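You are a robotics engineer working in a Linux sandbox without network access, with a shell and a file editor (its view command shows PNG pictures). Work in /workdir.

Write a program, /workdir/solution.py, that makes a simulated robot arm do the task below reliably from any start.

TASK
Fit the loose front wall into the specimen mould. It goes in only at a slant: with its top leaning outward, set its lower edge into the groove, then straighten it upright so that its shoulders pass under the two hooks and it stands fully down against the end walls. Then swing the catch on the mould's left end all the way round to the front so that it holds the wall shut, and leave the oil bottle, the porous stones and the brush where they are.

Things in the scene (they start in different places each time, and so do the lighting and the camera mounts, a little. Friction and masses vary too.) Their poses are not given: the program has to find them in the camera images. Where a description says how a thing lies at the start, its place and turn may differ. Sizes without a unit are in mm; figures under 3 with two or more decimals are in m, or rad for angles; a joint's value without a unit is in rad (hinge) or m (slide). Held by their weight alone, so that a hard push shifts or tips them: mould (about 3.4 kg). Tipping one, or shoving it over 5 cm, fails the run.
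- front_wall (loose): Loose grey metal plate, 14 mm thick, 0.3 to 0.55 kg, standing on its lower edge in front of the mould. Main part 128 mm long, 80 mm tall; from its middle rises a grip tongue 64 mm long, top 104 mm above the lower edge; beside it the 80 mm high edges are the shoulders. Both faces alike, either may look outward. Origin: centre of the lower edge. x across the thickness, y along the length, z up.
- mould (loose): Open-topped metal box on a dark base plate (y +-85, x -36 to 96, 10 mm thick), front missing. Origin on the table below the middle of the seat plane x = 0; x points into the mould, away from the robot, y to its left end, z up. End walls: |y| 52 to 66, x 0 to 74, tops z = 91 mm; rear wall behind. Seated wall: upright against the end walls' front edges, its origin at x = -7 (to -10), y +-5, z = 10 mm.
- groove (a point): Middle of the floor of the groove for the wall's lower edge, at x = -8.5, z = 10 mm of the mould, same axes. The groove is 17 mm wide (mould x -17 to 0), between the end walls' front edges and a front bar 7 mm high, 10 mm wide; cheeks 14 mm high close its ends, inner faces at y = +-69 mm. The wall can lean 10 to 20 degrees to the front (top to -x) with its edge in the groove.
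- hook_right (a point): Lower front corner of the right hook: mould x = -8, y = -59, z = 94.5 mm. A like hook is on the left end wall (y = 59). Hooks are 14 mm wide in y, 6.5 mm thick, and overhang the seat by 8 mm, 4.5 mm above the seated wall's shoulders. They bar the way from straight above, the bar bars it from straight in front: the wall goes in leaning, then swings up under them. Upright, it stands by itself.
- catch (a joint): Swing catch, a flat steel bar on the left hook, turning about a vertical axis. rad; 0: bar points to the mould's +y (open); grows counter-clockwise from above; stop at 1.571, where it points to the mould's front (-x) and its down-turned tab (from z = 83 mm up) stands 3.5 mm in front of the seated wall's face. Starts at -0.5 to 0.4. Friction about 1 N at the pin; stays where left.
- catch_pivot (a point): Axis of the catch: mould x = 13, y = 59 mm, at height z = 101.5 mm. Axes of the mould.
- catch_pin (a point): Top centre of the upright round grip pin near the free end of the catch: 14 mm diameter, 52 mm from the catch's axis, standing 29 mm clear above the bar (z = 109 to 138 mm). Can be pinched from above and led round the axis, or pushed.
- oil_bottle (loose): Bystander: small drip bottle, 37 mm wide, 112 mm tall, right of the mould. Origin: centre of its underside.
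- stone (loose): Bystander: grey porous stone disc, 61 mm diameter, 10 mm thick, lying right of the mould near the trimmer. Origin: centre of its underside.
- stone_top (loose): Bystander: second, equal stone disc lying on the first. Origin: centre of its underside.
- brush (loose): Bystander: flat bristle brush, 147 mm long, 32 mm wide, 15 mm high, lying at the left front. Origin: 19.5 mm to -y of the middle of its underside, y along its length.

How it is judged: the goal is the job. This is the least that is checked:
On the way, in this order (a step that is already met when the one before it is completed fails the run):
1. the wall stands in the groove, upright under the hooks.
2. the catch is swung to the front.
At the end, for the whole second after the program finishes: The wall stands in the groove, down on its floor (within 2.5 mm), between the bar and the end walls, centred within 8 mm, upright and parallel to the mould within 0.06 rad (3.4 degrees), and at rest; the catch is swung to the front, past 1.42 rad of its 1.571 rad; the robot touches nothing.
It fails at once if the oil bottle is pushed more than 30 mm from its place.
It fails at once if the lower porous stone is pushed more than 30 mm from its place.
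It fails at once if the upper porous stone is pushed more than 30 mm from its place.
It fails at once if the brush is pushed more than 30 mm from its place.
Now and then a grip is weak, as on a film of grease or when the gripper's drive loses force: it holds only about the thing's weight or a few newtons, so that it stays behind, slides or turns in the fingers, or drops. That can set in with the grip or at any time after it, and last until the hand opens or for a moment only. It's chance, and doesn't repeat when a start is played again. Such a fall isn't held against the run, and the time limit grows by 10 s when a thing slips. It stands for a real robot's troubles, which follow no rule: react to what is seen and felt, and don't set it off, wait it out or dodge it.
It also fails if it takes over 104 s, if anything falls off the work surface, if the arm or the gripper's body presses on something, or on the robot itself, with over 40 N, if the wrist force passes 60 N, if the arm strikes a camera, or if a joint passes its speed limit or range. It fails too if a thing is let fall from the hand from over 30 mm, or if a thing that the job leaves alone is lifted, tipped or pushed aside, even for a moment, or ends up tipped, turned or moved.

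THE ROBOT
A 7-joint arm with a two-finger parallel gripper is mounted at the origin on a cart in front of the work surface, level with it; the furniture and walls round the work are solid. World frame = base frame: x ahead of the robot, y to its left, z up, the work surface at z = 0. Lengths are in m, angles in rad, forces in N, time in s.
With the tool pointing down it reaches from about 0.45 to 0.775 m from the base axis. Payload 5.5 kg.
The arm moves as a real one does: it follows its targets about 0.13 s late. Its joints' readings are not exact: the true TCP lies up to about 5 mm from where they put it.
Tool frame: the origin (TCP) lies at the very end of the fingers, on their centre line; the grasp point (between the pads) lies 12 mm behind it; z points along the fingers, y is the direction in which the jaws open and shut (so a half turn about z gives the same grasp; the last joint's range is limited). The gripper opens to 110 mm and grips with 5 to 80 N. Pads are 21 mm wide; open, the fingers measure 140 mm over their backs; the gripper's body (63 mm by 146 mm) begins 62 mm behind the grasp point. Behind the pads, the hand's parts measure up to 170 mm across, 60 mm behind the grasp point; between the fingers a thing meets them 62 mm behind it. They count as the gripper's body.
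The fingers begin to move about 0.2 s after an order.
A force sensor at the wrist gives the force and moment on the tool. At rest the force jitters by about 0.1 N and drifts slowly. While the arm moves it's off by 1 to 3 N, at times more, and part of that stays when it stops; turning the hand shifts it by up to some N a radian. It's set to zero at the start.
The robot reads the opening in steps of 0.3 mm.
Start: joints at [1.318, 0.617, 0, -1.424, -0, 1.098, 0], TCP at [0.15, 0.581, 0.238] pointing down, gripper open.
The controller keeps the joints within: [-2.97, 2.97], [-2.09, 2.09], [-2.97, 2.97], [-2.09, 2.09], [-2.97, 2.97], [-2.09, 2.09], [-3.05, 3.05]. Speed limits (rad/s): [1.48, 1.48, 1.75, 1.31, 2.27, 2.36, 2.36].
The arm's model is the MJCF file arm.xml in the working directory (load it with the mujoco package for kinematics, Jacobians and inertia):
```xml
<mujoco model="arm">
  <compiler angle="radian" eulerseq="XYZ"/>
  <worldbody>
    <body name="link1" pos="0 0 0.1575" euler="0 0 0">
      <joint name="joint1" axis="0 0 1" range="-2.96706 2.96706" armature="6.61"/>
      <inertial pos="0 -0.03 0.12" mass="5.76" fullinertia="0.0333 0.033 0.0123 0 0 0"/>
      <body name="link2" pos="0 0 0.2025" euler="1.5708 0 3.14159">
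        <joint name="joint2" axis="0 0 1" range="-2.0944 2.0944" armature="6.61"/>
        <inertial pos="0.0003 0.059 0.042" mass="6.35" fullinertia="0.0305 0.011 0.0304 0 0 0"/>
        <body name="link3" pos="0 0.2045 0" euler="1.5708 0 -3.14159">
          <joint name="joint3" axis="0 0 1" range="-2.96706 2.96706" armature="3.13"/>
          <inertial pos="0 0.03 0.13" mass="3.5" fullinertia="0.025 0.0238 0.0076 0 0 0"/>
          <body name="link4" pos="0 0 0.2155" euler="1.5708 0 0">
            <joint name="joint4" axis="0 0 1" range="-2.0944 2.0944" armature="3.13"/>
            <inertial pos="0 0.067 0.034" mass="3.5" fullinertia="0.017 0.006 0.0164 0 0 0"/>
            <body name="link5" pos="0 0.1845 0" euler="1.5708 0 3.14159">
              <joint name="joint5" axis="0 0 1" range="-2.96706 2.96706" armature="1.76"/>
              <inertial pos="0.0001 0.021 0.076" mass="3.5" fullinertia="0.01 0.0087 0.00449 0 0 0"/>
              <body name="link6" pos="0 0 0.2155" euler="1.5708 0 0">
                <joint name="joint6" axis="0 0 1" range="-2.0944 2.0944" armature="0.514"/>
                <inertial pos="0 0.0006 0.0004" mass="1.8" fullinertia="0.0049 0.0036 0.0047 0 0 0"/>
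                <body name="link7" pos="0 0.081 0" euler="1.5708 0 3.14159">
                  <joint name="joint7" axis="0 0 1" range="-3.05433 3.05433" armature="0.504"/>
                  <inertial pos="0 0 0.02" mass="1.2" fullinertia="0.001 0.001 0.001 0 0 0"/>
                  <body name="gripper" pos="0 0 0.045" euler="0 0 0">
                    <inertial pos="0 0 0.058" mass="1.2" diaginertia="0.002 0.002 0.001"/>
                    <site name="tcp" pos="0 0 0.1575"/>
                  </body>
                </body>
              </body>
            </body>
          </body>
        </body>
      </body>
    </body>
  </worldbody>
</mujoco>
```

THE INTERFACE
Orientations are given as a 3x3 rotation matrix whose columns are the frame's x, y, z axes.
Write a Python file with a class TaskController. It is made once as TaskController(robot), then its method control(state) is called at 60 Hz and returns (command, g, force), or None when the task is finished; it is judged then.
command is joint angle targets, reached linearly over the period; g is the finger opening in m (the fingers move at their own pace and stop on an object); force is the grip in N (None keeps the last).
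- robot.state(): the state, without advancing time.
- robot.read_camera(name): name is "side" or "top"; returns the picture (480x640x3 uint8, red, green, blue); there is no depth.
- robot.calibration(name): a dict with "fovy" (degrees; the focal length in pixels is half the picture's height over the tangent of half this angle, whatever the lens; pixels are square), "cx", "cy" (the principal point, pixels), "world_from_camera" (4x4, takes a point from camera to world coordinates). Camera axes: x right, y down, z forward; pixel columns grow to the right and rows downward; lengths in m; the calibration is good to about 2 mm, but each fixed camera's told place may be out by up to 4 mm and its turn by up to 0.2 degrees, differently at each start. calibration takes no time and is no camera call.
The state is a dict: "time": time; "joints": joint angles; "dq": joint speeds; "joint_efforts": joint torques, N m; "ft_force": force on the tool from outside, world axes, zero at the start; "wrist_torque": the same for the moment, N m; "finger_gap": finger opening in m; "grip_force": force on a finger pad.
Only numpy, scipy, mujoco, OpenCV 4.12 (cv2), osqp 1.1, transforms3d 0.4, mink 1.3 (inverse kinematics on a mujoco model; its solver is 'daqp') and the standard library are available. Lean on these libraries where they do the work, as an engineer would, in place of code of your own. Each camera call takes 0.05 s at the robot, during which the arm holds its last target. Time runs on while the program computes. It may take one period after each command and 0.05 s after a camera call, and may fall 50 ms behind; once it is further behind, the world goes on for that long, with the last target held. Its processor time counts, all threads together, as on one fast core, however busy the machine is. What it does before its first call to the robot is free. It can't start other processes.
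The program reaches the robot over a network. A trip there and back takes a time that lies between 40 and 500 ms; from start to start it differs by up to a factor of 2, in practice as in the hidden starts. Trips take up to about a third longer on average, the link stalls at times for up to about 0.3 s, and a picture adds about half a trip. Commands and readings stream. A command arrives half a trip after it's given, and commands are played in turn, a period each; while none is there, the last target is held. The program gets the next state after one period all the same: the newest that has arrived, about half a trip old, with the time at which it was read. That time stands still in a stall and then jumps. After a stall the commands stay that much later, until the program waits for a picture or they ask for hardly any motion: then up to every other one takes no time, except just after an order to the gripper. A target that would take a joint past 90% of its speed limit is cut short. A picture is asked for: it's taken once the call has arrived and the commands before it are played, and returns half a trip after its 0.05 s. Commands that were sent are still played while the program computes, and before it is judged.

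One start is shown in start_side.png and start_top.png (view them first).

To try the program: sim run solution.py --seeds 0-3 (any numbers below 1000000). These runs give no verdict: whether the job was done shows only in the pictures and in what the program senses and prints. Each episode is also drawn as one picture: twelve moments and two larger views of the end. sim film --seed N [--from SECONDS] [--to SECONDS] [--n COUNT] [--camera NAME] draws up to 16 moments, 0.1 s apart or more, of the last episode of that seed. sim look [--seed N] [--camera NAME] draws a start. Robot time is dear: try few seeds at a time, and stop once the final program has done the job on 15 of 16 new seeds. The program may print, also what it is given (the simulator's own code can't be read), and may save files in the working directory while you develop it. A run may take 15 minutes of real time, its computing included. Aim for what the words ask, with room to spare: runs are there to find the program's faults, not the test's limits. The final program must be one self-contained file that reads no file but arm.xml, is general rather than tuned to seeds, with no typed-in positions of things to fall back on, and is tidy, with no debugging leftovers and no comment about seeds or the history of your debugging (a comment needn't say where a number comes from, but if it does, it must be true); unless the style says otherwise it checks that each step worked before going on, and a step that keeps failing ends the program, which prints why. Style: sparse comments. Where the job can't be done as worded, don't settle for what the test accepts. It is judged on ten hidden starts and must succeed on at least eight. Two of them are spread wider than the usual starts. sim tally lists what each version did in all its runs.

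View /workdir/start_side.png

View /workdir/start_top.png

```bash
cd /workdir; ls -la; sim --help; nproc; python -c "import sys; print(sys.version)"; pip list 2>/dev/null
```

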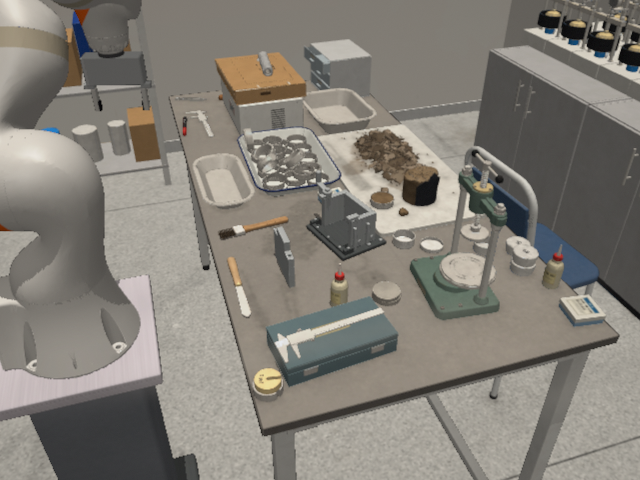

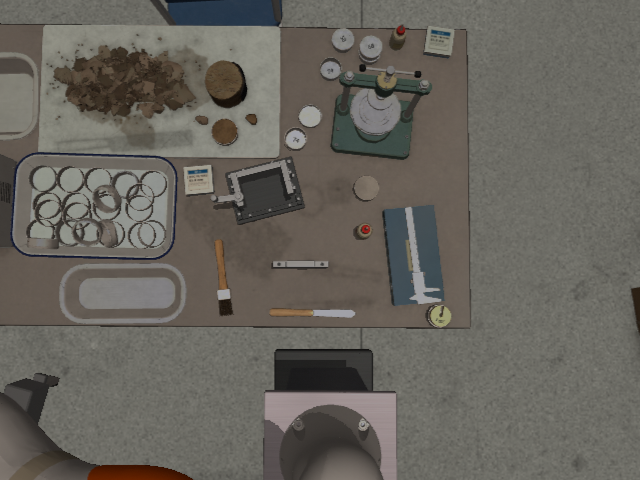

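```text
total 784
drwxr-xr-x  3 agent agent   4096 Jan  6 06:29 .
drwxr-xr-x 23 root  root    4096 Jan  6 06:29 ..
-rw-r--r--  1 agent agent   2241 Jan  1  1970 arm.xml
drwxr-xr-x  2 agent agent   4096 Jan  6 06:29 pics
-rw-r--r--  1 agent agent 403298 Jan  1  1970 start_side.png
-rw-r--r--  1 agent agent 379736 Jan  1  1970 start_top.png
usage: sim [-h] {run,look,film,tally} ...

positional arguments:
  {run,look,film,tally}

options:
  -h, --help            show this help message and exit
4
3.13.15 (main, Aug  5 2026, 12:25:43) [GCC 15.3.0]
```

```bash
cd /workdir; for c in run look film tally; do sim $c --help; done; ls pics; python -c "import matplotlib; print('mpl')"; python -c "import mujoco; print(mujoco.__version__)"
python -c "
import cv2
a=cv2.imread('start_side.png')[160:320,240:420];b=cv2.imread('start_top.png')[135:295,185:365]
cv2.imwrite('pics/z.png',cv2.resize(cv2.hconcat([a,b]),None,fx=5,fy=5,interpolation=cv2.INTER_CUBIC))"
```

View /workdir/pics/z.png

```text
usage: sim run [-h] [--seeds SEEDS] [--film] program

positional arguments:
  program

options:
  -h, --help     show this help message and exit
  --seeds SEEDS
  --film
usage: sim look [-h] [--seed SEED] [--camera CAMERA]

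options:
  -h, --help       show this help message and exit
  --seed SEED
  --camera CAMERA
usage: sim film [-h] [--seed SEED] [--from START] [--to STOP] [--n N]
                [--camera CAMERA]

options:
  -h, --help       show this help message and exit
  --seed SEED
  --from START
  --to STOP
  --n N
  --camera CAMERA
usage: sim tally [-h] [program]

positional arguments:
  program

options:
  -h, --help  show this help message and exit
3.10.0
Traceback (most recent call last):
  File "<string>", line 1, in <module>
    import matplotlib; print('mpl')
    ^^^^^^^^^^^^^^^^^
ModuleNotFoundError: No module named 'matplotlib'
```

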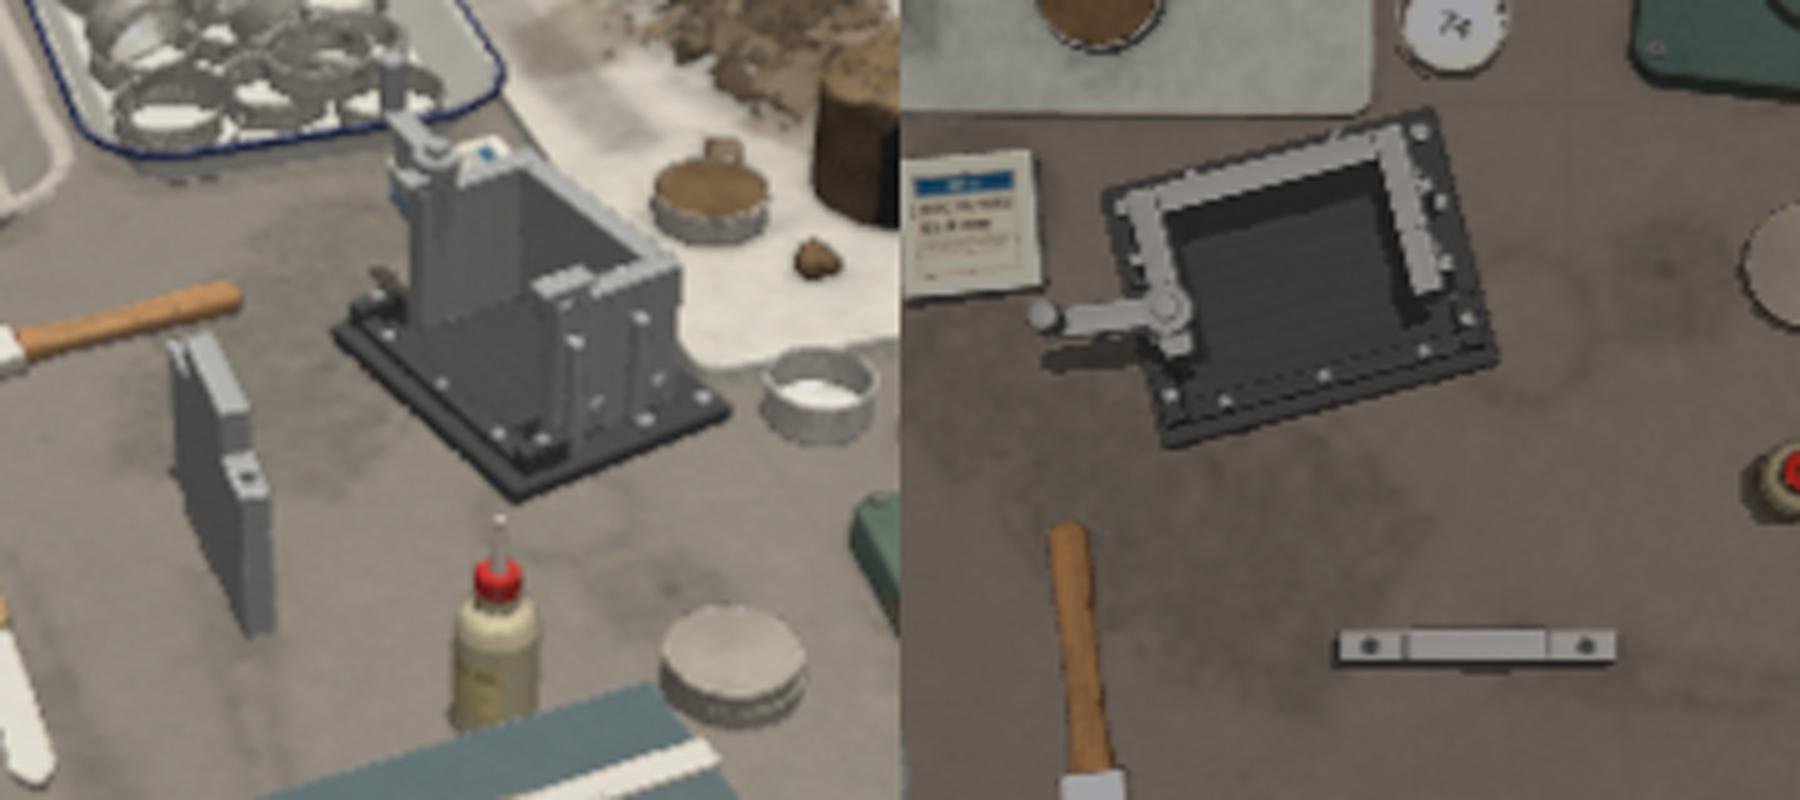

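```bash
cd /workdir; sim look --seed 1; sim look --seed 1 --camera top; ls -la pics; mkdir -p data
cat > grab.py <<'E'
import numpy as np, pickle, os, time
class TaskController:
    def __init__(s, robot):
        d={}
        t=robot.state()['time']
        for n in ('top','side'):
            d[n]=robot.read_camera(n); d['c'+n]=robot.calibration(n)
        d['state']=robot.state()
        k=len([f for f in os.listdir('data') if f.startswith('s')])
        pickle.dump(d,open('data/s%d_%d.pk'%(time.time_ns()//1000,os.getpid()),'wb'))
        print(d['ctop'],d['cside'],d['state'])
    def control(s,st): return None
E
time sim run grab.py --seeds 0-1; ls data pics
```

```text
picture: /workdir/pics/look_1.png
picture: /workdir/pics/look_2.png
total 1888
drwxr-xr-x 2 agent agent    4096 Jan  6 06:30 .
drwxr-xr-x 3 agent agent    4096 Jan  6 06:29 ..
-rw-r--r-- 1 agent agent  402811 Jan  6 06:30 look_1.png
-rw-r--r-- 1 agent agent  398056 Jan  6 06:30 look_2.png
-rw-r--r-- 1 agent agent 1115015 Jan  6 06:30 z.png
seed 0: ran (2.51 s)
  peaks (forces smoothed over 0.04 s; joint_speed as a share of its limit): {'wrist_N': 0.03, 'joint_speed': 0.0}
  printed:
    {'fovy': 44.502264423951125, 'cx': 316.7448466679784, 'cy': 239.41145225302276, 'world_from_camera': array([[ 0.00409952, -0.99665259,  0.08165048,  0.42562265],
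           [-0.99998996, -0.0042334 , -0.00146661,  0.06352508],
           [ 0.00180736, -0.08164365, -0.99665995,  1.41528122],
           [ 0.        ,  0.        ,  0.        ,  1.        ]])} {'fovy': 44.72067698474162, 'cx': 321.1409935934887, 'cy': 237.90625408918248, 'world_from_camera': array([[ 0.94778288, -0.19614969,  0.25146155,  0.18715263],
           [-0.31839199, -0.53678118,  0.7813402 , -0.98755739],
           [-0.01827981, -0.82060421, -0.5712045 ,  0.85467903],
           [ 0.        ,  0.        ,  0.        ,  1.        ]])} {'time': 1.025, 'joints': array([ 1.31798545e+00,  6.17299539e-01, -3.72955739e-06, -1.42438551e+00,
            1.22314768e-06,  1.09829786e+00, -2.01553465e-05]), 'dq': array([ 0.00056761,  0.00287294, -0.00190789, -0.00182538, -0.00046513,
           -0.00099287, -0.00062416]), 'joint_efforts': array([-8.53525068e-04, -6.01909272e+01, -5.60226739e-01,  2.46659396e+01,
           -6.54342019e-01, -1.34132254e-02,  1.17976564e-02]), 'ft_force': array([ 0.2652837 ,  0.07683151, -0.16201868]), 'wrist_torque': array([ 0.00421401, -0.00423727, -0.00086429]), 'grip_force': 0.0, 'finger_gap': 0.110526}
seed 1: ran (2.88 s, 0.07 s of it while the program computed)
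  peaks (forces smoothed over 0.04 s; joint_speed as a share of its limit): {'wrist_N': 0.03, 'joint_speed': 0.0}
  printed:
    {'fovy': 44.502264423951125, 'cx': 316.7448466679784, 'cy': 239.41145225302276, 'world_from_camera': array([[-0.01936491, -0.9981914 ,  0.05691153,  0.42787244],
           [-0.99978957,  0.01894771, -0.00786112,  0.05207952],
           [ 0.00676856, -0.05705178, -0.99834828,  1.41238545],
           [ 0.        ,  0.        ,  0.        ,  1.        ]])} {'fovy': 44.72067698474162, 'cx': 321.1409935934887, 'cy': 237.90625408918248, 'world_from_camera': array([[ 0.95356244, -0.18624318,  0.2367111 ,  0.20467914],
           [-0.30108092, -0.56774194,  0.76617189, -0.98235788],
           [-0.00830347, -0.80186194, -0.59745166,  0.87764124],
           [ 0.        ,  0.        ,  0.        ,  1.        ]])} {'time': 1.3417, 'joints': array([ 1.31799382e+00,  6.17292003e-01, -1.13757245e-05, -1.42439871e+00,
           -1.38838579e-06,  1.09830268e+00, -1.36042385e-05]), 'dq': array([-0.00122244, -0.00253586,  0.00199318, -0.00280378, -0.00102168,
           -0.00059139,  0.00101334]), 'joint_efforts': array([-3.95689137e-03, -6.01775132e+01, -5.41673274e-01,  2.46665880e+01,
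           -6.36045471e-01, -9.67027433e-03, -1.27649368e-02]), 'ft_force': array([ 0.01410194, -0.02760976,  0.102468  ]), 'wrist_torque': array([ 0.00130167, -0.00156949,  0.00981605]), 'grip_force': 0.0, 'finger_gap': 0.110526}
2 run
data:
s1799217039975843_979.pk
s1799217044761513_980.pk

pics:
look_1.png
look_2.png
z.png

real	0m13.377s
user	0m0.033s
sys	0m0.004s
```

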